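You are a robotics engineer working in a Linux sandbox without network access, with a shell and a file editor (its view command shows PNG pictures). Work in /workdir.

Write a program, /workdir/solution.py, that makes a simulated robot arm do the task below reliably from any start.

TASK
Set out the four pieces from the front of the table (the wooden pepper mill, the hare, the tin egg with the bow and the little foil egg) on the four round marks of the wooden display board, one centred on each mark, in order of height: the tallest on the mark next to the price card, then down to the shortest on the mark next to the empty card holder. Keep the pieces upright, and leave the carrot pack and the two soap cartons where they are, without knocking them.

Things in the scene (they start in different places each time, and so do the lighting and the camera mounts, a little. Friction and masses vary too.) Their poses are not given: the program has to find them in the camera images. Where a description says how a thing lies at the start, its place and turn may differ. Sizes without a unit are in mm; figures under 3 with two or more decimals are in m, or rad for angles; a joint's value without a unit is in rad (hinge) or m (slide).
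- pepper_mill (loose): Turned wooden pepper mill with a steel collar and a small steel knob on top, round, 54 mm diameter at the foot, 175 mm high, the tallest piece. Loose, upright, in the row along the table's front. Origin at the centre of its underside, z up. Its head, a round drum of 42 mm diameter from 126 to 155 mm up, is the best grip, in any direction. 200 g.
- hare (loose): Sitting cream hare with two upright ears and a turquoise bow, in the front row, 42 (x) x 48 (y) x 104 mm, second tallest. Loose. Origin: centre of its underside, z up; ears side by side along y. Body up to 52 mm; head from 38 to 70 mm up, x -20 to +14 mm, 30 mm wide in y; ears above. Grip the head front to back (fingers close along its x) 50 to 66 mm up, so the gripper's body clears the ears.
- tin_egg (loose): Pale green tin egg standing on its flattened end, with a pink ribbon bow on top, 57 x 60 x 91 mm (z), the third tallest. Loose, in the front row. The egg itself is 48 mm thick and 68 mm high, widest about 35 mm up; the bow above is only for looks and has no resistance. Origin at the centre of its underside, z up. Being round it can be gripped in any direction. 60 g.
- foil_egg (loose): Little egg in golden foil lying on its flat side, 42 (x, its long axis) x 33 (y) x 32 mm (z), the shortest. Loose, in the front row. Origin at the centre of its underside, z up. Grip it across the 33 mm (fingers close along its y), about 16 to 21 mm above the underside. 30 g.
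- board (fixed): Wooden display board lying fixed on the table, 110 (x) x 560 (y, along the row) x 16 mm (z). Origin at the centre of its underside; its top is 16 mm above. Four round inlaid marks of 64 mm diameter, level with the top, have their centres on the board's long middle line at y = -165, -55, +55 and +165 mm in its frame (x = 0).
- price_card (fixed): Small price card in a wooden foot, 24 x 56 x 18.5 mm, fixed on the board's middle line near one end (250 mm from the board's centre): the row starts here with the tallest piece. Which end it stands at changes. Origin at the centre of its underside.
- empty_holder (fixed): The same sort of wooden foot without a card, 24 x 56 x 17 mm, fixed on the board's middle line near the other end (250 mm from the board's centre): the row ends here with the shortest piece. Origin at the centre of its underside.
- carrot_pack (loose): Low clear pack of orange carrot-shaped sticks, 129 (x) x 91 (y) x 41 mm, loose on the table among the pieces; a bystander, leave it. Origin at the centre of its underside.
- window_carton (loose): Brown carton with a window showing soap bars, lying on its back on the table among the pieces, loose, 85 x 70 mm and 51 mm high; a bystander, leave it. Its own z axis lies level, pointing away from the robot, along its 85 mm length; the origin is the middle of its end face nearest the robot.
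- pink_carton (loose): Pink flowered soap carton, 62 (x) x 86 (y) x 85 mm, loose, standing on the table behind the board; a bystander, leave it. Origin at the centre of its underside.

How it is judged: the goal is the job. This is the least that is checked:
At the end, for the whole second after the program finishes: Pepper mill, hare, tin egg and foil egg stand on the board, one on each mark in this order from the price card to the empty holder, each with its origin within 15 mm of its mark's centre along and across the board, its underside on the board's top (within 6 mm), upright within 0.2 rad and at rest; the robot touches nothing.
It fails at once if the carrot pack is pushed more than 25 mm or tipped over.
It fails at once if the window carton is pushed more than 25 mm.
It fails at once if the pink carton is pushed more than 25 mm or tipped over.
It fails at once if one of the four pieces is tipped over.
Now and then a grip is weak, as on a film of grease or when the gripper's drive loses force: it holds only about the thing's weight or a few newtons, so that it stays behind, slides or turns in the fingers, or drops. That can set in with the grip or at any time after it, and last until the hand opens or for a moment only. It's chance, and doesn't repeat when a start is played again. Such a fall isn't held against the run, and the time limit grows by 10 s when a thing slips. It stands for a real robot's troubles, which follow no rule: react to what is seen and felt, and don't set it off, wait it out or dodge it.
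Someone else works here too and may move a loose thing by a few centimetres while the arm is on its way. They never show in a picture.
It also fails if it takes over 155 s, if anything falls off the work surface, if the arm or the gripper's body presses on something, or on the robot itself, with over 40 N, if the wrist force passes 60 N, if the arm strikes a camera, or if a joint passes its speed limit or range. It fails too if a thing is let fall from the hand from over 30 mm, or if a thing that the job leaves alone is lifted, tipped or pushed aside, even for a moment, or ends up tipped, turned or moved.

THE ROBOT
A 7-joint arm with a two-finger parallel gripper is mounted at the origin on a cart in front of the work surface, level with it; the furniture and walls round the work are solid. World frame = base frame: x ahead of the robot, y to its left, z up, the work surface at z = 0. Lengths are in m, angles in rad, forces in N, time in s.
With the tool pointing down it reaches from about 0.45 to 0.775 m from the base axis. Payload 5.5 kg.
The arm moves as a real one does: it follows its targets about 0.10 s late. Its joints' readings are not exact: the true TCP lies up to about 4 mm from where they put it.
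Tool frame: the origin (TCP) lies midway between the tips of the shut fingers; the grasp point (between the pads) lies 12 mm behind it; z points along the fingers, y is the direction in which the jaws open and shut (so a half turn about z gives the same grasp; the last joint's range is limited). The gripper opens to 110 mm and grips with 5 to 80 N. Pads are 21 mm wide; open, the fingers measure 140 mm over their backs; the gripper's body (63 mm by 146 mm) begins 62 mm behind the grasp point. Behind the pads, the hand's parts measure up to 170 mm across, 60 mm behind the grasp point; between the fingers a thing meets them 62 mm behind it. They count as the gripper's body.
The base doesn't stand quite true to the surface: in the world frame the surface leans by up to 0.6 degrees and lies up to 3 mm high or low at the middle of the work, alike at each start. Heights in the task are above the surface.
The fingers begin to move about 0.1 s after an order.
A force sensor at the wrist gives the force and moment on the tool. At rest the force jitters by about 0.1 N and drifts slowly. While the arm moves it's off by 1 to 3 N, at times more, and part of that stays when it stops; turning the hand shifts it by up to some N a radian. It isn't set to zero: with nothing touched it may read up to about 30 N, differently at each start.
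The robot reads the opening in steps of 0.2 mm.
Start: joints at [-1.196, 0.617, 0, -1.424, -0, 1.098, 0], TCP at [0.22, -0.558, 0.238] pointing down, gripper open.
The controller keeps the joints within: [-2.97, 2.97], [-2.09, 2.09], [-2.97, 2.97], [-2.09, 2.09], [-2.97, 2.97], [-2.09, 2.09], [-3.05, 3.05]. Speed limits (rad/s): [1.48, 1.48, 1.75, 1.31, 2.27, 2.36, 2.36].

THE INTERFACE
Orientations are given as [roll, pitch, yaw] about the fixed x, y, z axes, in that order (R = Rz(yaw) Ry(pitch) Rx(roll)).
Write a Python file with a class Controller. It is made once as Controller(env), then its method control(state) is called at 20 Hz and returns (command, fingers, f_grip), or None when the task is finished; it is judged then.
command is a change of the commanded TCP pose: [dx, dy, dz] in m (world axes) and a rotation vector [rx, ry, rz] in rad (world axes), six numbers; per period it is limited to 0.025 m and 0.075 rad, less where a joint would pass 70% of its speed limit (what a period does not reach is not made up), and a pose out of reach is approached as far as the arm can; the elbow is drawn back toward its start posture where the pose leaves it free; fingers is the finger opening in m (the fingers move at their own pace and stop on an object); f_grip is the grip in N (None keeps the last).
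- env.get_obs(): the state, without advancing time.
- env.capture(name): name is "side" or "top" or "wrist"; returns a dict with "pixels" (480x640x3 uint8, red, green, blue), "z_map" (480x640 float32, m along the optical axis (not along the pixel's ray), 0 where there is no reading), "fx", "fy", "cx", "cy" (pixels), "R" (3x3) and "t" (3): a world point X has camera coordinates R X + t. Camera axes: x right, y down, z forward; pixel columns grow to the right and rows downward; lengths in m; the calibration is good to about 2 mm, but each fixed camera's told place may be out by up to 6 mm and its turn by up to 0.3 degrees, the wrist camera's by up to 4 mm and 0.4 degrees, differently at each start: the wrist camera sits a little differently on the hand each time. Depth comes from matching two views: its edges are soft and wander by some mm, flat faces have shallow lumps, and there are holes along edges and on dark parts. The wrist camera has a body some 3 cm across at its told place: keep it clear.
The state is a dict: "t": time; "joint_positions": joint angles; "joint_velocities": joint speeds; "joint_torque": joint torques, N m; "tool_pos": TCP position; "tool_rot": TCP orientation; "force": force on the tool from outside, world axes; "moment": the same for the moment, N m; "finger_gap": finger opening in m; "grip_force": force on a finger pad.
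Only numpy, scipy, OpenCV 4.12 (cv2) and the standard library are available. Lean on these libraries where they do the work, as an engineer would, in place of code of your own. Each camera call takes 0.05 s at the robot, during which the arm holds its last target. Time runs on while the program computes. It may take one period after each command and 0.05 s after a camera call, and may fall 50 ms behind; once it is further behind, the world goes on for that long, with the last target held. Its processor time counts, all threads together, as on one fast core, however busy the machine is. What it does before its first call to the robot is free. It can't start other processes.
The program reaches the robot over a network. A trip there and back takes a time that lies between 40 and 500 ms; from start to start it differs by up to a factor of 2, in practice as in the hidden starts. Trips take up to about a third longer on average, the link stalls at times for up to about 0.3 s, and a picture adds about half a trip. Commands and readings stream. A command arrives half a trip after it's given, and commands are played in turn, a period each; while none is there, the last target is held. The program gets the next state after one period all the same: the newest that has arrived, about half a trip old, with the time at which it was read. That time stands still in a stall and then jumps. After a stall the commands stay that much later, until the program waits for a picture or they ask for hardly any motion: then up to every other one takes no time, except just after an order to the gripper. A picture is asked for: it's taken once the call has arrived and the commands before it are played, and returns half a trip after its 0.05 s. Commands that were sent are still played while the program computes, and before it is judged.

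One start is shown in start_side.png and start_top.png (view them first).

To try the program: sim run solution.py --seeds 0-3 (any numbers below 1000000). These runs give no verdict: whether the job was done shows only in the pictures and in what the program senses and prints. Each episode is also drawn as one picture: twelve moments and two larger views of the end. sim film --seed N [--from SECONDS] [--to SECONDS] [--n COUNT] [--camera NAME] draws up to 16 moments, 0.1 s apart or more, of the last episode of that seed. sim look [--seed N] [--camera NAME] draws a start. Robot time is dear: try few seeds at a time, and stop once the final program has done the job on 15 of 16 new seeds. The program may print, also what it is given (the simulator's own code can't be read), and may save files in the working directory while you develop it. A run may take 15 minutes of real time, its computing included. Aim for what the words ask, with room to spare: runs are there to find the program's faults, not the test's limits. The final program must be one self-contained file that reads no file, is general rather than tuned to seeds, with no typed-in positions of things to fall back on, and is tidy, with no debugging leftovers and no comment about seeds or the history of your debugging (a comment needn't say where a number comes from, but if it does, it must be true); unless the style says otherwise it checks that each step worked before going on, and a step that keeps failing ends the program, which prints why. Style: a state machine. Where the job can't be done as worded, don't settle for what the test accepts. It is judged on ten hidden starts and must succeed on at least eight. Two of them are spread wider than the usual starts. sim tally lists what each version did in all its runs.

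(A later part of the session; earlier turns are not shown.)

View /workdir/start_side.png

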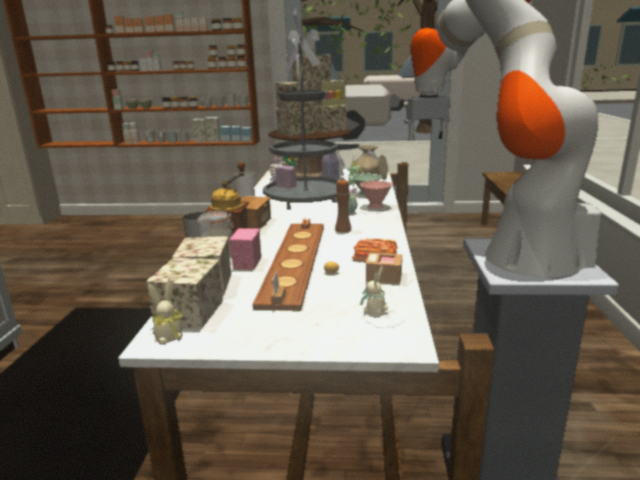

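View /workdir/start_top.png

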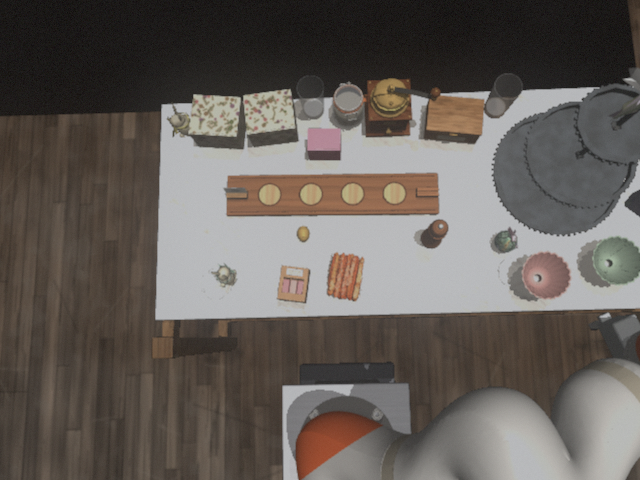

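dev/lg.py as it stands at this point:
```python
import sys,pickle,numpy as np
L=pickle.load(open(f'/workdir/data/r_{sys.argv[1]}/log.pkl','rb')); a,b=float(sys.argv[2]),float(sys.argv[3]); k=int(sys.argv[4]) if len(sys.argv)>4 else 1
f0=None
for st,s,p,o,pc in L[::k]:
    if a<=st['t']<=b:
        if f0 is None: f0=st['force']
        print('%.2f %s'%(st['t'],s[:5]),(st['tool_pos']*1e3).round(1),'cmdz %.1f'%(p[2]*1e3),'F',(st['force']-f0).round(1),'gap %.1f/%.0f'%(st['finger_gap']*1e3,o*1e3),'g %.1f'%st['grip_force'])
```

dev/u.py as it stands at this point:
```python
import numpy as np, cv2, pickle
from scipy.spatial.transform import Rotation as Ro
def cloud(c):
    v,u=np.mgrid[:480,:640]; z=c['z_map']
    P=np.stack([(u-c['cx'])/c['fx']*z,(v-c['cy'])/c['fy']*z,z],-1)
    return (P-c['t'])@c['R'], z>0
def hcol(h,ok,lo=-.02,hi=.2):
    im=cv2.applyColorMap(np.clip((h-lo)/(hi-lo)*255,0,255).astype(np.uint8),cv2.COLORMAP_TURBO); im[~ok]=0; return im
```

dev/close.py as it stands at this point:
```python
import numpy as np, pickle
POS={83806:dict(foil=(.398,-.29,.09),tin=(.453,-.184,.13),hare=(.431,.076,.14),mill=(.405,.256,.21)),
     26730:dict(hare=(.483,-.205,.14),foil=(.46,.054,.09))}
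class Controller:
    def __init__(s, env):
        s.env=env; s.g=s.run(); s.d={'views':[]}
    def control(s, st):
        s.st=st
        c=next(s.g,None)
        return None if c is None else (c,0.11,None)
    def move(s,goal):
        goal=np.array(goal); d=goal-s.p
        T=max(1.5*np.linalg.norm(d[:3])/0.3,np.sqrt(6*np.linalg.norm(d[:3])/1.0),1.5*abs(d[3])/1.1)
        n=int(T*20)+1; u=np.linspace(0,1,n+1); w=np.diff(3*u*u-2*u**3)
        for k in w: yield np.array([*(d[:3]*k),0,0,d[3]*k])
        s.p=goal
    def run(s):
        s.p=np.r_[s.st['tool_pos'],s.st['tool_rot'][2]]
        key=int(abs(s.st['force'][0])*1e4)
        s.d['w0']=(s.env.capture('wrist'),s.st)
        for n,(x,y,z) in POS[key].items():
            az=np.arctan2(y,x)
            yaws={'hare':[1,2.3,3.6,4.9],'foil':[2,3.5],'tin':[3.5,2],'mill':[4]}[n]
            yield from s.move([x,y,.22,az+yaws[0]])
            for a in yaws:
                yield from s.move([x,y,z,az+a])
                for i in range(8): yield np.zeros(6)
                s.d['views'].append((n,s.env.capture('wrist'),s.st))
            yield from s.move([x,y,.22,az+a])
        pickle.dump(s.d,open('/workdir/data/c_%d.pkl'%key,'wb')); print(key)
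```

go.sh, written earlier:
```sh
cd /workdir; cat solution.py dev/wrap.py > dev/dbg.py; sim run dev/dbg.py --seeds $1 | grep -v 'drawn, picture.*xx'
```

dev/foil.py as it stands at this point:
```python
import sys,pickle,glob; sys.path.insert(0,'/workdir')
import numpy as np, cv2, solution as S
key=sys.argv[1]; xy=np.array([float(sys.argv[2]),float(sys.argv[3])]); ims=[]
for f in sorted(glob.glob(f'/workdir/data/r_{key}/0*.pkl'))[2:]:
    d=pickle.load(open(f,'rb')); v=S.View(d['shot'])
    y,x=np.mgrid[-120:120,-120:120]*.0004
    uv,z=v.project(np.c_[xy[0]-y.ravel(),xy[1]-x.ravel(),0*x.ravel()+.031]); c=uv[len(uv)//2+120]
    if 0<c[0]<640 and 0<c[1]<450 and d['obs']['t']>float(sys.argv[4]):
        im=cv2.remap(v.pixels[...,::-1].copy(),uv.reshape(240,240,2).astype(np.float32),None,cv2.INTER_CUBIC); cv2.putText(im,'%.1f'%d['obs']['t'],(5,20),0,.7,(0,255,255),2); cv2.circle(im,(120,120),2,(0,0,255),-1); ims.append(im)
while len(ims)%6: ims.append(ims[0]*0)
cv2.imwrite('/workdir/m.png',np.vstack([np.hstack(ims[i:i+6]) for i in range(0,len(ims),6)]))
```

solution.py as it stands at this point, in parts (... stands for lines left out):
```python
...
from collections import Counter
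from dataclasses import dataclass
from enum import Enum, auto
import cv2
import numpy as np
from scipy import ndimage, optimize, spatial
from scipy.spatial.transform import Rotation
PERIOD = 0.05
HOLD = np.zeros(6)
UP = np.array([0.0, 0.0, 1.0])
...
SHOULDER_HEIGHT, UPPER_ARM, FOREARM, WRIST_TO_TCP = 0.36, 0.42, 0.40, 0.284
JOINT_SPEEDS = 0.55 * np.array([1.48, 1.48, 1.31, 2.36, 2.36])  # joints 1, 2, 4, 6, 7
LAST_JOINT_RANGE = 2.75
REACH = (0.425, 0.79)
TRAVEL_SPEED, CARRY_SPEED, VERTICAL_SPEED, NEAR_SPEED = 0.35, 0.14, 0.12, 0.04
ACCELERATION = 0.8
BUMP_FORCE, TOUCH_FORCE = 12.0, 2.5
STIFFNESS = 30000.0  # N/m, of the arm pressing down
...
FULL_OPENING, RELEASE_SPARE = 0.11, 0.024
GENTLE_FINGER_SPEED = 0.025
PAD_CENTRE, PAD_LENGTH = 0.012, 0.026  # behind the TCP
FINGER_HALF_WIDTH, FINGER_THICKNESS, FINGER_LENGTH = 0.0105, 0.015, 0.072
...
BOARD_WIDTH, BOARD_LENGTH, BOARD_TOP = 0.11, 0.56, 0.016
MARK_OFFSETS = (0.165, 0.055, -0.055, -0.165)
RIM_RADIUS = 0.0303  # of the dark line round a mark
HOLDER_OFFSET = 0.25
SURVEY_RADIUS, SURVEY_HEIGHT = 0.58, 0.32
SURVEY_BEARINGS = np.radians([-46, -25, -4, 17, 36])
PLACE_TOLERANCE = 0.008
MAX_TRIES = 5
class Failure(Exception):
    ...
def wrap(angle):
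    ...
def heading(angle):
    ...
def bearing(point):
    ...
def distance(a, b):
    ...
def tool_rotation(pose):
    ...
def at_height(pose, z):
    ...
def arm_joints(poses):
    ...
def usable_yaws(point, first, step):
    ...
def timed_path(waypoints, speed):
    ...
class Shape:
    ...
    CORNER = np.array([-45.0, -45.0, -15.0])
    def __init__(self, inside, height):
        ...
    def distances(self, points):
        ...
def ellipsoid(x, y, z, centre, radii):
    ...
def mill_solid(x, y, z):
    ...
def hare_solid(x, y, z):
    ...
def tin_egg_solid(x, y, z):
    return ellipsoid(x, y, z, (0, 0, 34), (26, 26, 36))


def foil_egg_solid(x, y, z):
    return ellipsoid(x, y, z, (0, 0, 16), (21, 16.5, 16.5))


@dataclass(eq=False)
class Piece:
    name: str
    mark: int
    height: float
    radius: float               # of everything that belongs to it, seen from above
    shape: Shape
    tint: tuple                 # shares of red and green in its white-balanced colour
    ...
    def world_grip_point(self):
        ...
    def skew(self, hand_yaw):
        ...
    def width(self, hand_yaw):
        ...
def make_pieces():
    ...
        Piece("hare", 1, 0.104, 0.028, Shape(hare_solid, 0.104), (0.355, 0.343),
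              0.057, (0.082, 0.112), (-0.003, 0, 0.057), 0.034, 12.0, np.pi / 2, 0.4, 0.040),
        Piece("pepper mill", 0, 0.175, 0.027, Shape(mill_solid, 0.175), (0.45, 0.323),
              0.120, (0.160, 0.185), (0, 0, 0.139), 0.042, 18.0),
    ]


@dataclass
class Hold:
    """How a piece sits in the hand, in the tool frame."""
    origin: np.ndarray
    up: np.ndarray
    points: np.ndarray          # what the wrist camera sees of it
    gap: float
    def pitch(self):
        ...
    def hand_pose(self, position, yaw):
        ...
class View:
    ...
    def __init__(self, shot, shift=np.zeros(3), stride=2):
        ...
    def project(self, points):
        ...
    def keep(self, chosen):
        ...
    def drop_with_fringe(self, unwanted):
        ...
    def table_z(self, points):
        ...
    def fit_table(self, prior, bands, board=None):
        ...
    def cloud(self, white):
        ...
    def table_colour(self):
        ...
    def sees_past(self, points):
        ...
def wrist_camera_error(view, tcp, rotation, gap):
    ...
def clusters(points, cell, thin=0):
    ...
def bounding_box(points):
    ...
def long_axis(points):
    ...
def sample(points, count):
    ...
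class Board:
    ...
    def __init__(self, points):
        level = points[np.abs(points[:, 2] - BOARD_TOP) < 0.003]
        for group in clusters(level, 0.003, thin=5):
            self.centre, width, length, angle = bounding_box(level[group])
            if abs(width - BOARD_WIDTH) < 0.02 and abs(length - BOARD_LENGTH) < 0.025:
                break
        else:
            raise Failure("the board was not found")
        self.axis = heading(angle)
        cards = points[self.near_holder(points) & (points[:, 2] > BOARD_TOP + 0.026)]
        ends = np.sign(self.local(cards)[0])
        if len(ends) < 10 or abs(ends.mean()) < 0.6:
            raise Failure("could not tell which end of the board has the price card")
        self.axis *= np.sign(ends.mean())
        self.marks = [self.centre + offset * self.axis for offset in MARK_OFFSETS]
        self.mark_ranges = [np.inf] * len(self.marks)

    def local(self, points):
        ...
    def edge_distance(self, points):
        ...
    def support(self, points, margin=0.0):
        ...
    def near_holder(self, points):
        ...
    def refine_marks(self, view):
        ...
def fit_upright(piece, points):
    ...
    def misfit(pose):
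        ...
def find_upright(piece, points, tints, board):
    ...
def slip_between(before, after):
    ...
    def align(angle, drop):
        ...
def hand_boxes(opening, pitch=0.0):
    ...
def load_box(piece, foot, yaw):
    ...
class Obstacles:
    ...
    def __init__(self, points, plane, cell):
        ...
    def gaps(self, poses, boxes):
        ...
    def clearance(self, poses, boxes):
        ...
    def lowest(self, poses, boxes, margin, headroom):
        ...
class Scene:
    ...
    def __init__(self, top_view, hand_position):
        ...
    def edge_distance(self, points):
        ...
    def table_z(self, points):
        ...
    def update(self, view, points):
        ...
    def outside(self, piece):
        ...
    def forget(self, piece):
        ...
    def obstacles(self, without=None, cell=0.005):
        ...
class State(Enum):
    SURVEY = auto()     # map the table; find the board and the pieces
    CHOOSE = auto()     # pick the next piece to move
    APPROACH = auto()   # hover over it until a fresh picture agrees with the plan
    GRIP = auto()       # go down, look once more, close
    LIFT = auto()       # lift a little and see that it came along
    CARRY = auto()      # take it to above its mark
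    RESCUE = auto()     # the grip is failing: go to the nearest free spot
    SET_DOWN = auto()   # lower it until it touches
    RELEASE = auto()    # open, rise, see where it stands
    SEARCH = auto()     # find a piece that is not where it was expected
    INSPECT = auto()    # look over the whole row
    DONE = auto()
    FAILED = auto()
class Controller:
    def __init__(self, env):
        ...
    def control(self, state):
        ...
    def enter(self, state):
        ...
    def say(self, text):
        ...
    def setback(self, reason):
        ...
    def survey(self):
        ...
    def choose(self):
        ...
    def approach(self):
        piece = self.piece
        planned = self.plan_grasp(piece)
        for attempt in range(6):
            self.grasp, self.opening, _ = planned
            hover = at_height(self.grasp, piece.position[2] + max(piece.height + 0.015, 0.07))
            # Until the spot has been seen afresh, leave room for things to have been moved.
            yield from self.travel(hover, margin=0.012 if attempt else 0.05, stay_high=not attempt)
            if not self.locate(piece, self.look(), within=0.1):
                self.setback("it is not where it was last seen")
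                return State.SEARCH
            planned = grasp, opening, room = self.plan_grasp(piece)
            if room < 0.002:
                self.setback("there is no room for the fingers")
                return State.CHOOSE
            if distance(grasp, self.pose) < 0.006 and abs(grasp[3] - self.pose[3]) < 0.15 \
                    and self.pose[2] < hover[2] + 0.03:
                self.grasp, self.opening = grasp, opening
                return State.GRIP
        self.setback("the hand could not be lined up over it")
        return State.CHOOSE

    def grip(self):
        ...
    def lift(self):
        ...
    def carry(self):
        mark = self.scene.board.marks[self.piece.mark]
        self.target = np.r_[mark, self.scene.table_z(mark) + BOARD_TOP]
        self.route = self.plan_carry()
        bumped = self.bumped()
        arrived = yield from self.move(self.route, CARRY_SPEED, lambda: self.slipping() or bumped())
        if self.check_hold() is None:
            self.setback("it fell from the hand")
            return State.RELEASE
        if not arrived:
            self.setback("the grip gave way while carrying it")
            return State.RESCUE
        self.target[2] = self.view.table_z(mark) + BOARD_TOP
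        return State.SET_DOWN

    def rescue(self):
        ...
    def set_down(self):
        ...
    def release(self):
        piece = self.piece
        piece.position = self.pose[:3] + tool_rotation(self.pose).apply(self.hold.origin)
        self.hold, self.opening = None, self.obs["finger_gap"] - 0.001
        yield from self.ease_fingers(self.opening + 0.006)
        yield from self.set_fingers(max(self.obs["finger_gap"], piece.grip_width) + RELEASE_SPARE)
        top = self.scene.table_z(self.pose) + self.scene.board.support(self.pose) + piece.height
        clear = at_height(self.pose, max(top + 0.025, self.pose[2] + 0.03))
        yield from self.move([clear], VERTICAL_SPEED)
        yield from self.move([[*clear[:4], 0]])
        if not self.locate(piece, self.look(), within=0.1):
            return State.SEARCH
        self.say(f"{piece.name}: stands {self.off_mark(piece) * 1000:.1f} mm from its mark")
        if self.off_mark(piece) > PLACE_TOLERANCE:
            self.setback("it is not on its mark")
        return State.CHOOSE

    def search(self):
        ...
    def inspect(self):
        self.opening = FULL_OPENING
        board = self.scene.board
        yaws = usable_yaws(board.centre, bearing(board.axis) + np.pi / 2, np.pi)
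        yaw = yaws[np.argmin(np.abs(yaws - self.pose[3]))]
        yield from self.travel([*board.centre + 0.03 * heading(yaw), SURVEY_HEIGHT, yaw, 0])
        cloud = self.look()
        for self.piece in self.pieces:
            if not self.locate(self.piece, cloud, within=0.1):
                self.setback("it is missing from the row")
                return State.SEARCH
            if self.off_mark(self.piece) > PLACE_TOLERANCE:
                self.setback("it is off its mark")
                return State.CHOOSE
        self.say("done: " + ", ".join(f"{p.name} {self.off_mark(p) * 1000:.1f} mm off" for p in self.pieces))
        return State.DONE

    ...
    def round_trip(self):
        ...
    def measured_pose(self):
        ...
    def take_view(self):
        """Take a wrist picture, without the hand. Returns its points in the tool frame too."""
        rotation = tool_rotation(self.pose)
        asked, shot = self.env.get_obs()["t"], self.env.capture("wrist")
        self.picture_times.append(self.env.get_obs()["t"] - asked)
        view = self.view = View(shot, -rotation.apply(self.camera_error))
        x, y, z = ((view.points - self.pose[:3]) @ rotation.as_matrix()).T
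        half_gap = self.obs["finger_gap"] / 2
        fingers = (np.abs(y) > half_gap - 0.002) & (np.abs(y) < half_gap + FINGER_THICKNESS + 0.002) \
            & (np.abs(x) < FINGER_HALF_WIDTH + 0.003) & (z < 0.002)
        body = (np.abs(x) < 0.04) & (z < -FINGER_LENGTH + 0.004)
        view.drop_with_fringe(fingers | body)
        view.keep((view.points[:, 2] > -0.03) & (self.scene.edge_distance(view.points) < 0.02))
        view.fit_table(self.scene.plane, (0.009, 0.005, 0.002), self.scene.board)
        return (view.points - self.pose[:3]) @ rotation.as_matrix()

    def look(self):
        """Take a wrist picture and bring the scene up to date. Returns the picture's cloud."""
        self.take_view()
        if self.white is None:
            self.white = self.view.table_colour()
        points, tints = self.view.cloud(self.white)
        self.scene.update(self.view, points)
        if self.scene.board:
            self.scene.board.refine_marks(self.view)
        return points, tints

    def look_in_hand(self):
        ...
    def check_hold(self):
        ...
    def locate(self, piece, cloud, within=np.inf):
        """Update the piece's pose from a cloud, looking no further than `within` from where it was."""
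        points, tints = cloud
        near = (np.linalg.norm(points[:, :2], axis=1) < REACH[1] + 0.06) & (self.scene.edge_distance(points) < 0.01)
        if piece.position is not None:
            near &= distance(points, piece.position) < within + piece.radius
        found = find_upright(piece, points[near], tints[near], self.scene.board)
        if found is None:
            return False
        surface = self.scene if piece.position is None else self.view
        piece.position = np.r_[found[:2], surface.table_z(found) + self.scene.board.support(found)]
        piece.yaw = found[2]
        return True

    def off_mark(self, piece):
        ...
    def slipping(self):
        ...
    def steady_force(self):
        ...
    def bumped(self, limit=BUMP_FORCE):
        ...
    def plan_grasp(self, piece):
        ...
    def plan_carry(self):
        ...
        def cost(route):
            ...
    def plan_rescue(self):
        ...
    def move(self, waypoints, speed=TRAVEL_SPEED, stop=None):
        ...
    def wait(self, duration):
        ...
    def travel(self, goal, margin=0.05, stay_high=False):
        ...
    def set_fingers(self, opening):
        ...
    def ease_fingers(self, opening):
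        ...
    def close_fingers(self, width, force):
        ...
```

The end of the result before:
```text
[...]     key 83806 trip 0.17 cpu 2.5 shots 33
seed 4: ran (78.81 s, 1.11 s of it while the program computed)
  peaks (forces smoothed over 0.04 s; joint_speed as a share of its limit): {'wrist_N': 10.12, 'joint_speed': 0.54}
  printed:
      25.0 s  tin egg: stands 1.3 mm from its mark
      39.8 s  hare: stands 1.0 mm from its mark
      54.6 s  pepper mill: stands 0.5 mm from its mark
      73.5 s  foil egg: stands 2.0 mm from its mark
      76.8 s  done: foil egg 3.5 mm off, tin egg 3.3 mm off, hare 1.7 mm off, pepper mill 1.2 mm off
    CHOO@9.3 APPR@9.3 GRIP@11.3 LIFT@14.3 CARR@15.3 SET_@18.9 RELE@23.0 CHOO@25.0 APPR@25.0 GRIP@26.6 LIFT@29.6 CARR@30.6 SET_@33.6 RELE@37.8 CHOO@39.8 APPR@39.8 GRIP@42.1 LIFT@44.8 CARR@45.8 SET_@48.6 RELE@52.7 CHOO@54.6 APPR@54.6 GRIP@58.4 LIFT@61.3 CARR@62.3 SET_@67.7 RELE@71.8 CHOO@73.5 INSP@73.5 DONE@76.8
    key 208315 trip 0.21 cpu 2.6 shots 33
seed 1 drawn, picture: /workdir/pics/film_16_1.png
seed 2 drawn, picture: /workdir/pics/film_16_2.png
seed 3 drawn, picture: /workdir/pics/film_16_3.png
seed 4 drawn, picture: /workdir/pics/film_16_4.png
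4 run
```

```bash
cd /workdir/dev; python3 lg.py 26730 12.6 14.5; python3 lg.py 83806 58.5 70 4; cat > replay.py <<'E'
import sys,pickle,glob; sys.path.insert(0,'/workdir')
import numpy as np, cv2, solution as S
np.set_printoptions(precision=1,suppress=True,linewidth=200)
class Env:
    def capture(s,n): return s.shot
    def get_obs(s): return dict(t=0)
def load(key):
    D=[pickle.load(open(f,'rb')) for f in sorted(glob.glob(f'/workdir/data/r_{key}/0*.pkl'))]
    env=Env(); c=S.Controller(env); c.obs=D[0]['obs']; c.pose=D[0]['pose']
    c.scene=S.Scene(S.View(D[0]['shot']),c.pose[:3]); c.camera_error=S.wrist_camera_error(S.View(D[1]['shot'],stride=1),c.pose[:3],S.tool_rotation(c.pose),c.obs['finger_gap'])
    cl=[];vs=[]
    def at(i):
        d=D[i]; env.shot=d['shot']; c.obs=d['obs']; c.pose=d['pose']; return d
    for i in range(2,7): at(i); cl.append(c.look()); vs.append(c.view)
    c.scene.plane=np.mean([v.plane for v in vs],0); P,T=(np.vstack(p) for p in zip(*cl)); b=c.scene.board=S.Board(P)
    for v in vs: b.refine_marks(v)
    for p in c.pieces: c.locate(p,(P,T))
    return c,D,at
if __name__=='__main__':
    c,D,at=load(sys.argv[1]); print('cam',c.camera_error*1e3)
    for i in range(7,len(D)):
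        d=at(i); cl=c.look(); out=[]
        for p in c.pieces:
            r=S.find_upright(p,*cl,c.scene.board)
            if r is not None: out.append('%s %s'%(p.name[:4],r*[1e3,1e3,57.3]))
        print(i,d['state'],d['piece'],d['pose']*[1e3,1e3,1e3,57.3,57.3],'|',*out,'\n        marks',(np.array(c.scene.board.marks)*1e3).ravel(),'plane',c.view.plane*1e3)
E
python3 replay.py 26730 | sed -n '1p;14,26p;58,70p'; python3 replay.py 83806 | tail -16
```

```text
12.70 GRIP [458.   56.2   6.6] cmdz 6.6 F [0. 0. 0.] gap 65.9/41 g 0.0
12.75 GRIP [458.   56.3   6.6] cmdz 6.6 F [-0.1 -0.1 -0.3] gap 65.9/40 g 0.0
12.80 GRIP [458.   56.3   6.6] cmdz 6.6 F [ 0.1  0.  -0.2] gap 65.9/39 g 0.0
12.84 GRIP [458.   56.3   6.6] cmdz 6.6 F [ 0.1  0.1 -0.5] gap 65.9/37 g 0.0
12.89 GRIP [458.   56.3   6.6] cmdz 6.6 F [ 0.2 -0.  -0.4] gap 65.9/36 g 0.0
12.95 GRIP [458.   56.3   6.6] cmdz 6.6 F [-0.   0.1 -0. ] gap 54.5/35 g 0.0
13.00 GRIP [458.   56.3   6.6] cmdz 6.6 F [ 0.1 -0.2 -0.3] gap 45.6/34 g 0.0
13.05 GRIP [458.   56.3   6.6] cmdz 6.6 F [-0.1 -0.1 -0.2] gap 41.7/33 g 0.0
13.10 GRIP [458.   56.3   6.6] cmdz 6.6 F [ 0.2 -0.2 -0.2] gap 39.7/32 g 0.0
13.15 GRIP [458.   56.3   6.6] cmdz 6.6 F [-0.1 -0.1 -0.4] gap 38.1/30 g 0.0
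13.20 GRIP [458.   56.3   6.6] cmdz 6.6 F [-0.  -0.3 -0.3] gap 36.9/29 g 0.0
13.25 GRIP [458.   56.3   6.6] cmdz 6.6 F [ 0.1 -0.1 -0.4] gap 35.6/28 g 0.0
13.30 GRIP [458.   56.3   6.6] cmdz 6.6 F [-0.1  0.1 -0.1] gap 34.4/0 g 0.0
13.35 GRIP [458.   56.3   6.6] cmdz 6.6 F [ 0.2  0.1 -0.1] gap 33.3/0 g 0.0
13.40 GRIP [458.   56.3   6.6] cmdz 6.6 F [ 0.1 -0.1 -0.2] gap 32.1/0 g 0.0
13.44 GRIP [458.   56.3   6.6] cmdz 6.6 F [-0.  -0.1 -0.2] gap 31.2/0 g 7.6
13.50 GRIP [458.   56.3   6.6] cmdz 6.6 F [-0.  -0.1 -0.2] gap 31.0/0 g 10.0
13.54 GRIP [458.   56.3   6.6] cmdz 6.6 F [ 0.1  0.1 -0.1] gap 31.0/0 g 10.0
13.60 GRIP [458.   56.3   6.6] cmdz 6.6 F [ 0.1  0.1 -0.1] gap 31.0/0 g 10.0
13.65 GRIP [458.   56.3   6.6] cmdz 6.6 F [ 0.3  0.  -0.3] gap 31.0/0 g 5.1
13.69 GRIP [458.   56.3   6.6] cmdz 6.6 F [ 0.2  0.  -0.3] gap 31.0/0 g 4.5
13.75 RELEA [458.   56.3   6.6] cmdz 6.6 F [ 0.1 -0.1 -0.3] gap 31.0/31 g 4.4
14.07 RELEA [458.1  56.2   6.6] cmdz 6.6 F [ 0.2  0.1 -0.3] gap 31.0/32 g 4.4
14.12 RELEA [458.   56.2   6.6] cmdz 6.6 F [ 0.2 -0.1 -0.5] gap 31.0/34 g 4.4
14.18 RELEA [458.   56.3   6.6] cmdz 6.6 F [ 0.2  0.  -0.3] gap 31.0/35 g 4.4
14.22 RELEA [458.   56.3   6.6] cmdz 6.6 F [ 0.2  0.  -0.5] gap 31.0/36 g 4.4
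14.28 RELEA [458.   56.3   6.6] cmdz 6.6 F [ 0.2  0.1 -0.5] gap 31.0/56 g 4.4
14.32 RELEA [458.   56.3   6.6] cmdz 6.6 F [ 0.1  0.3 -0.3] gap 30.8/56 g 10.0
14.38 RELEA [458.   56.3   6.6] cmdz 6.6 F [-0.1  0.1 -0.3] gap 31.9/56 g 0.0
14.43 RELEA [458.   56.3   6.6] cmdz 6.6 F [ 0.2  0.  -0.6] gap 33.1/56 g 0.0
14.47 RELEA [458.   56.3   6.6] cmdz 6.6 F [-0.1  0.1 -0.5] gap 34.0/56 g 0.0
58.64 GRIP [388.5 282.5 126.4] cmdz 125.2 F [0. 0. 0.] gap 75.9/76 g 0.0
59.09 GRIP [388.6 282.6 125.2] cmdz 125.2 F [-0.1  0.5  1.1] gap 75.9/48 g 0.0
59.28 GRIP [388.7 282.6 125.2] cmdz 125.2 F [0.1 0.7 1.2] gap 54.5/44 g 0.0
59.49 GRIP [388.6 282.6 125.2] cmdz 125.2 F [-0.   0.6  0.8] gap 46.3/39 g 0.0
59.69 GRIP [388.7 282.6 125.2] cmdz 125.2 F [0.4 0.4 1.1] gap 41.7/0 g 11.7
59.89 GRIP [388.7 282.6 125.2] cmdz 125.2 F [0.1 0.2 1.2] gap 41.5/0 g 18.0
60.34 LIFT [388.7 282.6 125.2] cmdz 127.2 F [0.3 0.4 1.1] gap 41.5/0 g 18.0
60.54 LIFT [388.6 282.6 125.8] cmdz 135.2 F [ 0.   0.4 -1.3] gap 41.5/0 g 18.0
60.73 LIFT [388.6 282.6 132. ] cmdz 137.2 F [ 1.1  0.1 -1.8] gap 41.5/0 g 18.0
60.94 CARRY [388.6 282.6 136.9] cmdz 139.0 F [ 0.4  0.2 -0.7] gap 41.5/0 g 18.0
61.46 CARRY [388.6 282.6 137.4] cmdz 153.8 F [ 0.4  0.2 -1.9] gap 41.5/0 g 18.0
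61.66 CARRY [391.3 281.3 149.1] cmdz 154.7 F [-2.   1.4  0.6] gap 41.5/0 g 18.0
61.86 CARRY [410.9 271.2 154.6] cmdz 154.7 F [ 0.3  0.4 -1.2] gap 41.5/0 g 18.0
62.06 CARRY [433.4 254.9 154.7] cmdz 154.7 F [ 0.2 -0.4 -0.9] gap 41.5/0 g 18.0
62.26 CARRY [451.7 234.  154.6] cmdz 154.7 F [ 1.2  0.2 -1.8] gap 41.5/0 g 18.0
62.45 CARRY [463.8 210.3 154.7] cmdz 154.7 F [ 0.2  1.9 -0.8] gap 41.5/0 g 18.0
62.66 CARRY [470.8 182.1 154.7] cmdz 154.7 F [ 1.5 -0.2 -1.4] gap 41.5/0 g 18.0
62.86 CARRY [472.5 154.6 154.7] cmdz 154.7 F [ 0.1  0.  -0. ] gap 41.5/0 g 18.0
63.06 CARRY [471.  127.4 154.7] cmdz 154.8 F [-0.6  0.  -0.3] gap 41.5/0 g 18.0
63.25 CARRY [467.5 100.8 154.7] cmdz 165.1 F [ 0.9  0.  -0.8] gap 41.5/0 g 18.0
63.46 CARRY [462.6  73.6 159.5] cmdz 176.9 F [-0.1  0.4 -0.4] gap 41.5/0 g 18.0
63.66 CARRY [458.3  51.  173.4] cmdz 180.4 F [ 0.5  0.5 -1.4] gap 41.5/0 g 18.0
63.86 CARRY [453.   24.7 179.1] cmdz 183.2 F [-0.9  0.1 -1.6] gap 41.5/0 g 18.0
64.06 CARRY [448.2  -2.5 182.2] cmdz 183.2 F [ 0.8 -1.3 -0.5] gap 41.5/0 g 18.0
64.26 CARRY [444.5 -30.  183.1] cmdz 182.7 F [ 1.1  0.4 -2.6] gap 41.5/0 g 18.0
64.45 CARRY [443.  -56.8 183.1] cmdz 181.3 F [ 0.5 -0.3 -0.8] gap 41.5/0 g 18.0
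64.66 CARRY [444.8 -85.6 181.6] cmdz 171.7 F [ 0.1  0.3 -1.6] gap 41.5/0 g 18.0
64.86 CARRY [ 451.1 -111.4  177.1] cmdz 155.9 F [-1.1 -0.5  0.2] gap 41.5/0 g 18.0
65.06 CARRY [ 459.9 -130.8  160.9] cmdz 155.7 F [-0.9  1.1 -1.6] gap 41.5/0 g 18.0
65.26 CARRY [ 475.4 -150.9  155.3] cmdz 156.6 F [-1.5  0.3 -2. ] gap 41.5/0 g 18.0
65.46 CARRY [ 493.3 -166.5  156.1] cmdz 157.2 F [-2.5  1.4 -0.8] gap 41.5/0 g 18.0
65.66 CARRY [ 513.9 -178.6  156.7] cmdz 158.2 F [ 1.3  0.6 -0.6] gap 41.5/0 g 18.0
65.86 CARRY [ 539.6 -189.4  157.5] cmdz 158.2 F [ 0.3  0.4 -0.7] gap 41.5/0 g 18.0
66.06 CARRY [ 566.2 -197.1  158.1] cmdz 158.2 F [-0.4 -1.  -1.8] gap 41.5/0 g 18.0
66.26 CARRY [ 580.5 -200.5  158. ] cmdz 158.2 F [-0.   0.5 -1.3] gap 41.5/0 g 18.0
66.78 SET_D [ 581.2 -200.7  158. ] cmdz 152.2 F [-0.4  0.5 -0.8] gap 41.5/0 g 18.0
66.97 SET_D [ 581.3 -200.8  154.7] cmdz 144.9 F [ 0.8  0.2 -0. ] gap 41.5/0 g 18.0
67.17 SET_D [ 581.2 -200.7  147. ] cmdz 144.2 F [-0.   0.8 -1.7] gap 41.5/0 g 18.0
67.38 SET_D [ 581.2 -200.7  144.2] cmdz 144.2 F [ 0.1  0.4 -0.8] gap 41.5/0 g 18.0
67.58 SET_D [ 581.2 -200.7  144.1] cmdz 144.2 F [ 0.3  0.2 -1.1] gap 41.5/0 g 18.0
67.78 SET_D [ 581.2 -200.7  144.1] cmdz 143.8 F [ 0.   0.1 -1. ] gap 41.5/0 g 18.0
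67.97 SET_D [ 581.2 -200.7  143.9] cmdz 143.8 F [-0.1  0.3 -0.8] gap 41.5/0 g 18.0
68.17 SET_D [ 581.2 -200.7  143.7] cmdz 143.8 F [ 0.1  0.6 -0.9] gap 41.5/0 g 18.0
68.38 SET_D [ 581.2 -200.7  143.7] cmdz 143.4 F [ 0.1  0.5 -0.8] gap 41.5/0 g 18.0
68.58 SET_D [ 581.3 -200.7  143.5] cmdz 143.4 F [0.2 1.1 2.7] gap 41.5/0 g 18.0
68.78 SET_D [ 581.3 -200.7  143.5] cmdz 143.4 F [0.3 1.2 3.2] gap 41.5/0 g 18.0
68.97 RELEA [ 581.3 -200.7  143.5] cmdz 143.5 F [-0.1  1.2  3. ] gap 41.5/43 g 18.0
69.17 RELEA [ 581.3 -200.7  143.5] cmdz 143.5 F [-0.   0.7  1.1] gap 41.5/66 g 18.0
69.38 RELEA [ 581.3 -200.7  143.5] cmdz 143.5 F [0.1 0.4 1.5] gap 45.1/66 g 0.0
69.58 RELEA [ 581.3 -200.7  143.5] cmdz 145.5 F [0.3 0.3 1.5] gap 65.0/66 g 0.0
69.78 RELEA [ 581.3 -200.7  143.7] cmdz 167.5 F [0.4 0.1 0.6] gap 65.9/66 g 0.0
69.97 RELEA [ 581.2 -200.7  158.1] cmdz 191.5 F [-0.1  1.  -0.1] gap 65.9/66 g 0.0
cam [ 1.2  1.1 -0.7]
13 GRIP foil egg [455.5  56.5   6.5  53.2   0. ] | foil [454.7  56.6  49.6] 
        marks [603.5 -82.6 590.2  26.4 574.9 136.5 559.6 245.6] plane [-2.3 -7.6  0.9]
14 LIFT foil egg [455.5  56.5  18.5  53.2   0. ] | 
        marks [603.5 -82.6 590.2  26.4 574.9 136.5 559.6 245.6] plane [-1.5 -7.3  0.6]
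15 CARRY foil egg [559.7 245.8  35.8  53.2   0. ] | 
        marks [603.5 -82.6 590.2  26.4 575.9 135.5 559.6 245.6] plane [ -2.7 -11.6   2. ]
16 RELEASE foil egg [559.7 245.8  70.2  53.2   0. ] | foil [559.3 246.2  53.7] 
        marks [603.5 -82.6 590.2  26.4 575.9 135.5 560.6 244.6] plane [ -3.4 -10.9   2.2]
17 APPROACH tin egg [528.6 410.6 102.2  93.2   0. ] | tin  [529.3 410.2  -2.1] 
        marks [603.5 -82.6 590.2  26.4 575.9 135.5 560.6 244.6] plane [-5.8 -9.2  3.2]
18 GRIP tin egg [529.3 410.2  19.4  93.2   0. ] | tin  [528.7 409.7   0.6] 
        marks [603.5 -82.6 590.2  26.4 575.9 135.5 560.6 244.6] plane [ -4.2 -10.7   2.9]
19 GRIP tin egg [529.3 410.2  19.4  93.2   0. ] | tin  [530.  409.8  -1.7] 
35 RELEASE pepper mill [602.5 -83.7 215.1 125.1   0. ] | pepp [602.3 -83.3   6.2] 
        marks [602.5 -83.6 590.2  26.4 575.9 135.5 560.6 244.6] plane [-6.4 -6.6  2.7]
36 INSPECT pepper mill [551.3  76.1 320.  187.5   0. ] | foil [554.1 244.5  18.9] tin  [574.2 135.8  -2.4] hare [590.2  26.7  29.2] pepp [602.3 -82.7 -21.4] 
        marks [602.5 -83.6 590.2  26.4 575.9 135.5 560.6 244.6] plane [-8.4 -6.9  3.8]
25 APPROACH pepper mill [402.2 261.  187.6 230.    0. ] | pepp [388.6 282.3  -1.9] 
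        marks [ 581.3 -200.7  575.9  -93.8  575.5   20.2  571.1  128.2] plane [-8.1 -8.2  3.6]
26 APPROACH pepper mill [388.6 282.3 188.2 230.    0. ] | pepp [388.7 282.6  10.1] 
        marks [ 581.3 -200.7  575.9  -93.8  575.5   20.2  571.1  128.2] plane [-9.1 -7.9  4. ]
27 GRIP pepper mill [388.7 282.6 125.2 230.    0. ] | pepp [388.8 282.6  79.8] 
        marks [ 581.3 -200.7  575.9  -93.8  575.5   20.2  571.1  128.2] plane [-11.3  -6.5   4.6]
28 GRIP pepper mill [388.7 282.6 125.2 230.    0. ] | pepp [388.9 282.6 -47.7] 
        marks [ 581.3 -200.7  575.9  -93.8  575.5   20.2  571.1  128.2] plane [-11.3  -6.5   4.6]
29 LIFT pepper mill [388.7 282.6 137.2 230.    0. ] | 
        marks [ 581.3 -200.7  575.9  -93.8  575.5   20.2  571.1  128.2] plane [-10.9  -7.1   4.6]
30 CARRY pepper mill [ 581.3 -200.7  158.2  230.     0. ] | hare [575.5 -93.5 323.2] 
        marks [ 578.3 -203.7  575.9  -93.8  575.5   20.2  571.1  128.2] plane [-10.3  -7.5   4.9]
31 RELEASE pepper mill [ 581.3 -200.7  215.9  230.     0. ] | hare [576.3 -93.9 -33.9] pepp [ 581.1 -200.7    7.4] 
        marks [ 578.3 -203.7  575.9  -93.8  575.5   20.2  571.1  128.2] plane [-10.4  -7.8   4.9]
32 INSPECT pepper mill [546.7 -36.4 320.  181.3   0. ] | foil [571.8 131.  346.6] tin  [575.   22.2   8.6] hare [577.7 -92.7 -36. ] pepp [ 581.4 -199.   -59.2] 
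        marks [ 578.3 -203.7  575.9  -93.8  575.5   20.2  571.1  128.2] plane [-8.4 -6.   4. ]
```

```bash
cd /workdir/dev; cat > t1.py <<'E'
from replay import *
from u import hcol
ims=[]
for key,i,k,xy in (('26730',36,0,(.5593,.2462)),('26730',16,0,(.5593,.2462)),('83806',32,3,(.581,-.2)),('83806',31,3,(.581,-.2)),('83806',30,3,(.581,-.2))):
    c,D,at=load(key); at(i); P,T=c.look(); v=c.view
    y,x=np.mgrid[-200:200,-200:200]*.00025
    uv,z=v.project(np.c_[xy[0]-y.ravel(),xy[1]-x.ravel(),0*x.ravel()+.016+v.table_z(np.array(xy))])
    im=cv2.remap(v.pixels[...,::-1].copy(),uv.reshape(400,400,2).astype(np.float32),None,cv2.INTER_CUBIC); im=cv2.convertScaleAbs(im,alpha=1.6)
    cv2.circle(im,(200,200),121,(0,255,0),1)
    im2=np.zeros_like(im); m=(S.distance(P,xy)<.049)&(P[:,2]>.02)
    for p,col in zip(P[m],hcol(P[m][None,:,2],np.ones((1,m.sum()),bool),.016,.05)[0]): cv2.circle(im2,(int(200-(p[1]-xy[1])/.00025),int(200-(p[0]-xy[0])/.00025)),2,col.tolist(),-1)
    cv2.circle(im2,(200,200),121,(0,255,0),1)
    ims.append(np.vstack([im,im2]))
cv2.imwrite('../m.png',np.hstack(ims))
E
python3 t1.py
```

View /workdir/m.png

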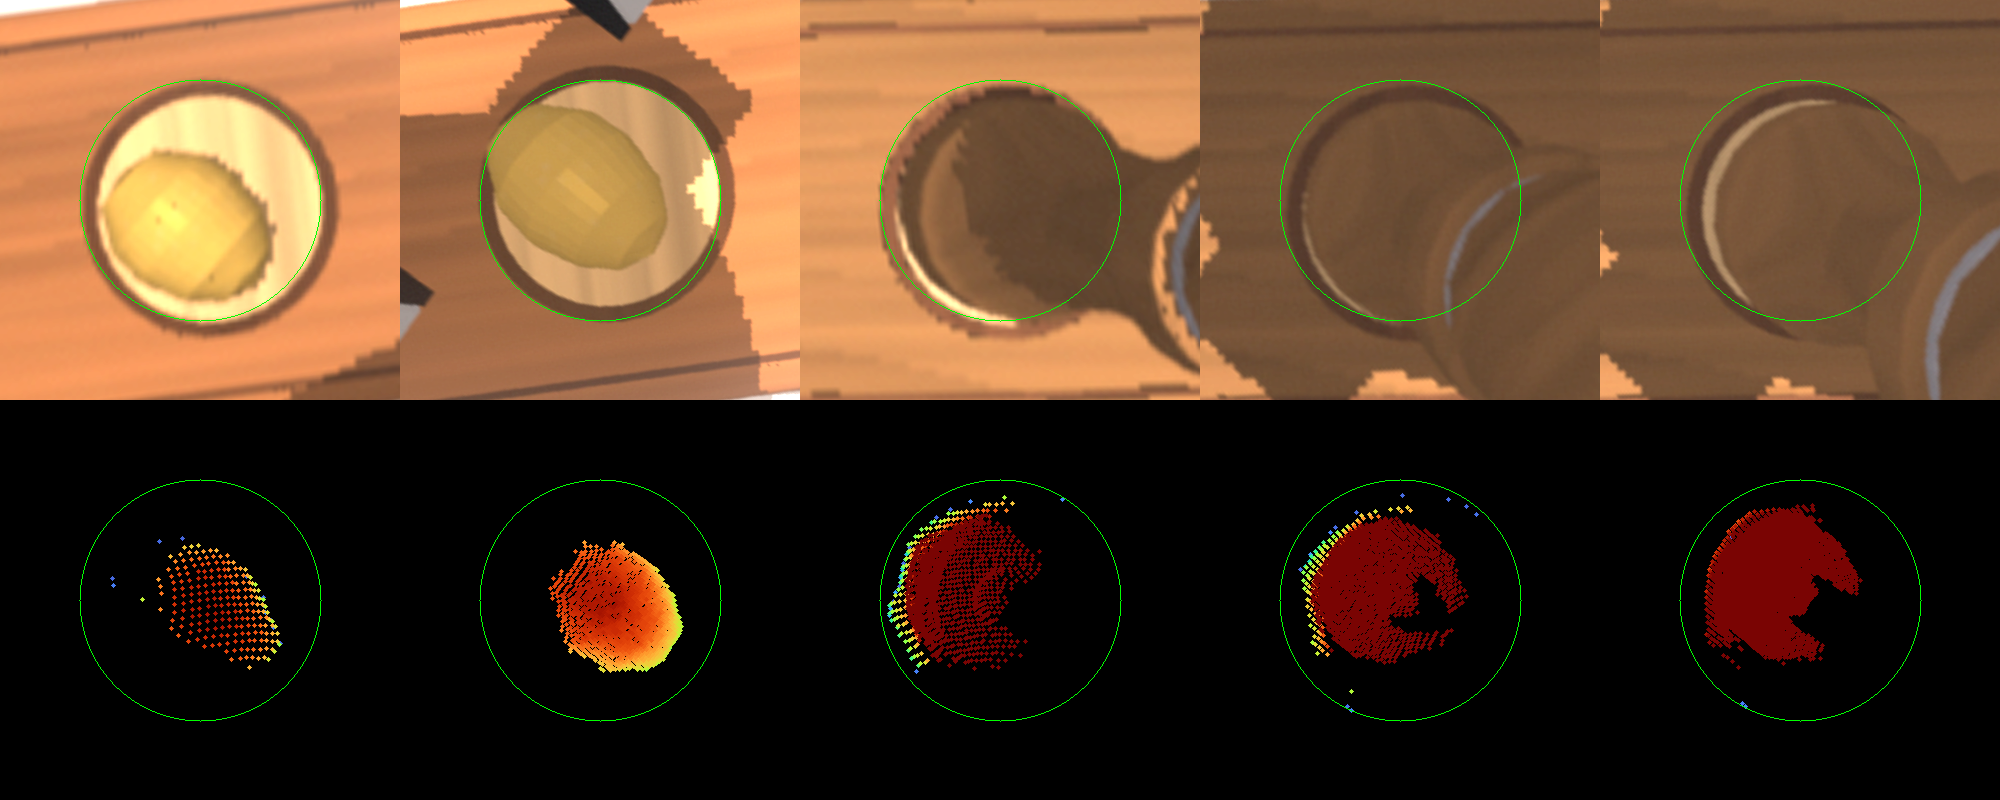

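```bash
cd /workdir; cat > dev/ed.py <<'E'
class Ed:
    def __init__(s,f='/workdir/solution.py'): s.f=f; s.s=open(f).read()
    def rep(s,a,b):
        assert s.s.count(a)==1,(a,s.s.count(a)); s.s=s.s.replace(a,b)
    def between(s,a,b,new):
        assert s.s.count(a)==1,(a,s.s.count(a))
        i=s.s.index(a); j=s.s.index(b,i) if b else len(s.s); s.s=s.s[:i]+new+s.s[j:]
    def save(s): open(s.f,'w').write(s.s)
E
cd dev; python3 - <<'E'
from ed import Ed
e=Ed(); rep=e.rep
rep("""        if self.scene.board:
            self.scene.board.refine_marks(self.view)
        return points, tints""","        return points, tints")
rep("""self.scene.board)
        return (view.points""","""self.scene.board)
        if self.scene.board:
            self.scene.board.refine_marks(view)
        return (view.points""")
rep("""        self.target[2] = self.view.table_z(mark) + BOARD_TOP
""","""        mark = self.scene.board.marks[self.piece.mark]  # as just seen from close by
        self.target = np.r_[mark, self.view.table_z(mark) + BOARD_TOP]
""")
rep("""        piece.position = self.pose[:3] + tool_rotation(self.pose).apply(self.hold.origin)
""","""        piece.position = self.pose[:3] + tool_rotation(self.pose).apply(self.hold.origin)
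        delivered = self.off_mark(piece) < PLACE_TOLERANCE
""")
rep("""        self.say(f"{piece.name}: stands {self.off_mark(piece) * 1000:.1f} mm from its mark")
        if self.off_mark(piece) > PLACE_TOLERANCE:
            self.setback("it is not on its mark")
""","""        if self.off_mark(piece) < PLACE_TOLERANCE:
            self.say(f"{piece.name}: stands {self.off_mark(piece) * 1000:.1f} mm from the centre of its mark")
        elif delivered:
            self.setback("it did not stay on its mark")
""")
e.between("""        cloud = self.look()
        for self.piece""","        self.say(\"done","""        board.forget_mark_ranges()
        cloud = self.look()
        doubtful = [piece for piece in self.pieces
                    if not self.locate(piece, cloud, within=0.1) or self.off_mark(piece) > PLACE_TOLERANCE]
        for self.piece in doubtful:
            yield from self.travel(hover_pose(self.piece, self.plan_grasp(self.piece)[0]), stay_high=True)
            if not self.locate(self.piece, self.look(), within=0.1):
                self.setback("it is missing from the row")
                return State.SEARCH
            if self.off_mark(self.piece) > PLACE_TOLERANCE:
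                self.setback("it is off its mark")
                return State.CHOOSE
""")
rep("hover = at_height(self.grasp, piece.position[2] + max(piece.height + 0.015, 0.07))","hover = hover_pose(piece, self.grasp)")
rep("@dataclass\nclass Hold:",'''def hover_pose(piece, grasp):
    return at_height(grasp, piece.position[2] + max(piece.height + 0.015, 0.07))


@dataclass
class Hold:''')
rep("""        self.mark_ranges = [np.inf] * len(self.marks)
""","""        self.forget_mark_ranges()

    def forget_mark_ranges(self):
        \"\"\"Let the next view relocate the marks, from however far it is taken.\"\"\"
        self.mark_ranges = [np.inf] * len(self.marks)
""")
e.save()
E
bash go.sh 5-12
```

```text
seed 5: ran (77.21 s, 1.23 s of it while the program computed)
  peaks (forces smoothed over 0.04 s; joint_speed as a share of its limit): {'wrist_N': 8.21, 'joint_speed': 0.54}
  printed:
      25.8 s  foil egg: stands 0.9 mm from the centre of its mark
      40.9 s  tin egg: stands 0.6 mm from the centre of its mark
      56.8 s  hare: stands 1.1 mm from the centre of its mark
      72.4 s  pepper mill: stands 0.2 mm from the centre of its mark
      75.4 s  done: foil egg 2.3 mm off, tin egg 1.6 mm off, hare 0.7 mm off, pepper mill 1.9 mm off
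    CHOO@8.9 APPR@8.9 GRIP@12.7 LIFT@15.6 CARR@16.6 SET_@20.3 RELE@24.2 CHOO@25.8 APPR@25.8 GRIP@28.1 LIFT@31.0 CARR@32.0 SET_@35.0 RELE@38.8 CHOO@40.9 APPR@40.9 GRIP@43.1 LIFT@46.2 CARR@47.2 SET_@50.8 RELE@54.6 CHOO@56.8 APPR@56.8 GRIP@59.1 LIFT@61.8 CARR@62.8 SET_@67.3 RELE@70.6 CHOO@72.4 INSP@72.4 DONE@75.4
    key 41067 trip 0.20 cpu 2.4 shots 32
seed 6: ran (73.58 s, 1.24 s of it while the program computed)
  peaks (forces smoothed over 0.04 s; joint_speed as a share of its limit): {'wrist_N': 9.81, 'joint_speed': 0.54}
  printed:
      23.5 s  foil egg: stands 3.4 mm from the centre of its mark
      41.9 s  tin egg: stands 0.9 mm from the centre of its mark
      56.1 s  hare: stands 0.6 mm from the centre of its mark
      70.0 s  pepper mill: stands 0.5 mm from the centre of its mark
      71.9 s  done: foil egg 4.4 mm off, tin egg 2.3 mm off, hare 1.7 mm off, pepper mill 0.7 mm off
    CHOO@8.0 APPR@8.0 GRIP@11.4 LIFT@13.9 CARR@14.8 SET_@17.9 RELE@21.9 CHOO@23.5 APPR@23.5 GRIP@26.7 LIFT@29.2 CARR@30.1 SET_@35.8 RELE@39.8 CHOO@41.9 APPR@41.9 GRIP@44.2 LIFT@47.0 CARR@47.8 SET_@51.0 RELE@54.4 CHOO@56.1 APPR@56.1 GRIP@58.1 LIFT@60.5 CARR@61.4 SET_@65.2 RELE@68.0 CHOO@70.0 INSP@70.0 DONE@71.9
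    key 93231 trip 0.14 cpu 2.6 shots 33
seed 7: ran (74.38 s, 1.39 s of it while the program computed)
  peaks (forces smoothed over 0.04 s; joint_speed as a share of its limit): {'wrist_N': 4.8, 'joint_speed': 0.54}
  printed:
      25.7 s  foil egg: stands 4.2 mm from the centre of its mark
      40.5 s  hare: stands 1.4 mm from the centre of its mark
      53.9 s  pepper mill: stands 0.6 mm from the centre of its mark
      70.2 s  tin egg: stands 1.1 mm from the centre of its mark
      72.5 s  done: foil egg 3.4 mm off, tin egg 2.6 mm off, hare 4.6 mm off, pepper mill 1.4 mm off
    CHOO@9.2 APPR@9.2 GRIP@12.6 LIFT@15.7 CARR@16.8 SET_@19.8 RELE@23.9 CHOO@25.7 APPR@25.7 GRIP@27.4 LIFT@30.4 CARR@31.4 SET_@35.0 RELE@38.5 CHOO@40.5 APPR@40.5 GRIP@42.4 LIFT@45.5 CARR@46.6 SET_@48.5 RELE@52.0 CHOO@53.9 APPR@53.9 GRIP@55.8 LIFT@58.9 CARR@60.0 SET_@64.0 RELE@68.1 CHOO@70.2 INSP@70.2 DONE@72.5
    key 49657 trip 0.22 cpu 2.7 shots 32
seed 8: ran (80.26 s, 1.2 s of it while the program computed)
  peaks (forces smoothed over 0.04 s; joint_speed as a share of its limit): {'wrist_N': 37.81, 'joint_speed': 0.54}; upsets: ['pepper_mill was moved 16 mm at 17.4 s']
  printed:
      24.2 s  foil egg: stands 0.5 mm from the centre of its mark
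      39.7 s  tin egg: stands 1.6 mm from the centre of its mark
      57.2 s  hare: stands 1.0 mm from the centre of its mark
      65.7 s    hold moved None gap 41.5 pitch -0.00 origin [ 1.00e-01 -0.00e+00  1.27e+02]
      65.7 s  pepper mill: it fell from the hand
      78.5 s  giving up in SEARCH: the pepper mill is nowhere to be seen standing
    CHOO@9.0 APPR@9.0 GRIP@11.0 LIFT@13.7 CARR@14.6 SET_@18.6 RELE@22.6 CHOO@24.2 APPR@24.2 GRIP@27.0 LIFT@30.1 CARR@31.0 SET_@33.4 RELE@37.6 CHOO@39.7 APPR@39.7 GRIP@42.6 LIFT@45.3 CARR@46.3 SET_@51.5 RELE@55.3 CHOO@57.2 APPR@57.2 GRIP@60.2 LIFT@62.9 CARR@63.8 RELE@65.7 SEAR@67.8 FAIL@78.5
    key 3462 trip 0.19 cpu 3.2 shots 38
seed 9: ran (84.09 s, 1.82 s of it while the program computed)
  peaks (forces smoothed over 0.04 s; joint_speed as a share of its limit): {'wrist_N': 54.87, 'joint_speed': 0.55}; upsets: ['pepper_mill was moved 22 mm at 17.6 s']
  printed:
      24.3 s  foil egg: stands 2.6 mm from the centre of its mark
      40.0 s  tin egg: stands 0.8 mm from the centre of its mark
      57.5 s  hare: stands 1.5 mm from the centre of its mark
      65.8 s    hold moved None gap 41.7 pitch -0.00 origin [  0.3  -0.  126.9]
      65.8 s  pepper mill: it fell from the hand
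      79.0 s  pepper mill: stands 0.5 mm from the centre of its mark
      82.4 s  done: foil egg 2.8 mm off, tin egg 1.7 mm off, hare 2.1 mm off, pepper mill 1.0 mm off
    CHOO@8.4 APPR@8.4 GRIP@11.3 LIFT@13.9 CARR@14.8 SET_@19.6 RELE@22.7 CHOO@24.3 APPR@24.3 GRIP@27.3 LIFT@30.1 CARR@30.9 SET_@34.2 RELE@38.0 CHOO@40.0 APPR@40.0 GRIP@43.4 LIFT@46.0 CARR@46.9 SET_@52.0 RELE@55.6 CHOO@57.5 APPR@57.5 GRIP@60.2 LIFT@62.8 CARR@63.7 RELE@65.8 CHOO@67.8 APPR@67.8 GRIP@68.7 LIFT@71.3 CARR@72.2 SET_@74.2 RELE@77.3 CHOO@79.0 INSP@79.0 DONE@82.4
    key 92643 trip 0.16 cpu 4.5 shots 41
seed 10: ran (77.76 s, 1.48 s of it while the program computed)
  peaks (forces smoothed over 0.04 s; joint_speed as a share of its limit): {'wrist_N': 7.9, 'joint_speed': 0.55}
  printed:
      15.4 s  foil egg: the grip is weak
      32.1 s  foil egg: stands 3.7 mm from the centre of its mark
      46.7 s  tin egg: stands 0.4 mm from the centre of its mark
      53.0 s    hold moved 1.0 gap 32.6 pitch -0.00 origin [ 0.3  3.  45.9]
      60.4 s  hare: stands 4.8 mm from the centre of its mark
      72.9 s  pepper mill: stands 0.3 mm from the centre of its mark
      76.0 s  done: foil egg 3.6 mm off, tin egg 4.3 mm off, hare 4.7 mm off, pepper mill 1.0 mm off
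    CHOO@9.2 APPR@9.2 GRIP@12.3 RELE@15.4 CHOO@17.3 APPR@17.3 GRIP@18.4 LIFT@21.2 CARR@22.2 SET_@26.4 RELE@30.3 CHOO@32.1 APPR@32.1 GRIP@34.3 LIFT@37.3 CARR@38.3 SET_@40.7 RELE@44.6 CHOO@46.7 APPR@46.7 GRIP@49.2 LIFT@52.0 CARR@53.0 SET_@56.0 RELE@58.2 CHOO@60.4 APPR@60.4 GRIP@62.1 LIFT@64.8 CARR@65.8 SET_@67.6 RELE@71.0 CHOO@72.9 INSP@72.9 DONE@76.0
    key 59375 trip 0.21 cpu 3.6 shots 37
seed 11: ran (81.48 s, 1.13 s of it while the program computed)
  peaks (forces smoothed over 0.04 s; joint_speed as a share of its limit): {'wrist_N': 7.72, 'joint_speed': 0.55}
  printed:
      13.2 s  foil egg: the grip is weak
      32.1 s  foil egg: stands 1.2 mm from the centre of its mark
      47.1 s  tin egg: stands 0.6 mm from the centre of its mark
      60.9 s  pepper mill: stands 0.2 mm from the centre of its mark
      77.7 s  hare: stands 1.0 mm from the centre of its mark
      79.7 s  done: foil egg 2.2 mm off, tin egg 2.7 mm off, hare 3.5 mm off, pepper mill 1.0 mm off
    CHOO@8.5 APPR@8.5 GRIP@10.4 RELE@13.2 CHOO@15.1 APPR@15.1 GRIP@16.0 LIFT@18.5 CARR@19.4 SET_@26.2 RELE@30.5 CHOO@32.1 APPR@32.1 GRIP@33.9 LIFT@36.7 CARR@37.6 SET_@39.6 RELE@44.8 CHOO@47.1 APPR@47.1 GRIP@49.4 LIFT@52.0 CARR@52.9 SET_@55.4 RELE@59.1 CHOO@60.9 APPR@60.9 GRIP@63.8 LIFT@66.6 CARR@67.5 SET_@72.1 RELE@75.8 CHOO@77.7 INSP@77.7 DONE@79.7
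    key 138828 trip 0.17 cpu 3.7 shots 37
seed 12: ran (69.11 s, 1.11 s of it while the program computed)
  peaks (forces smoothed over 0.04 s; joint_speed as a share of its limit): {'wrist_N': 6.49, 'joint_speed': 0.54}
  printed:
      22.7 s  foil egg: stands 3.0 mm from the centre of its mark
      37.4 s    hold moved 1.8 gap 46.7 pitch 0.02 origin [ 1.1  0.6 21.7]
      39.6 s  tin egg: stands 1.5 mm from the centre of its mark
      52.3 s  hare: stands 1.0 mm from the centre of its mark
      65.6 s  pepper mill: stands 0.5 mm from the centre of its mark
      67.4 s  done: foil egg 1.9 mm off, tin egg 2.2 mm off, hare 1.9 mm off, pepper mill 1.2 mm off
    CHOO@8.1 APPR@8.1 GRIP@11.4 LIFT@13.8 CARR@14.7 SET_@17.2 RELE@21.2 CHOO@22.7 APPR@22.7 GRIP@25.3 LIFT@27.9 CARR@28.7 SET_@32.6 RELE@37.4 CHOO@39.6 APPR@39.6 GRIP@41.3 LIFT@43.9 CARR@44.7 SET_@47.5 RELE@50.4 CHOO@52.3 APPR@52.3 GRIP@54.5 LIFT@56.8 CARR@57.7 SET_@60.9 RELE@63.9 CHOO@65.6 INSP@65.6 DONE@67.4
    key 71984 trip 0.15 cpu 3.4 shots 34
seed 5 drawn, picture: /workdir/pics/film_24_5.png
seed 6 drawn, picture: /workdir/pics/film_24_6.png
seed 7 drawn, picture: /workdir/pics/film_24_7.png
seed 8 drawn, picture: /workdir/pics/film_24_8.png
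seed 9 drawn, picture: /workdir/pics/film_24_9.png
seed 10 drawn, picture: /workdir/pics/film_24_10.png
seed 11 drawn, picture: /workdir/pics/film_24_11.png
seed 12 drawn, picture: /workdir/pics/film_24_12.png
8 run
```

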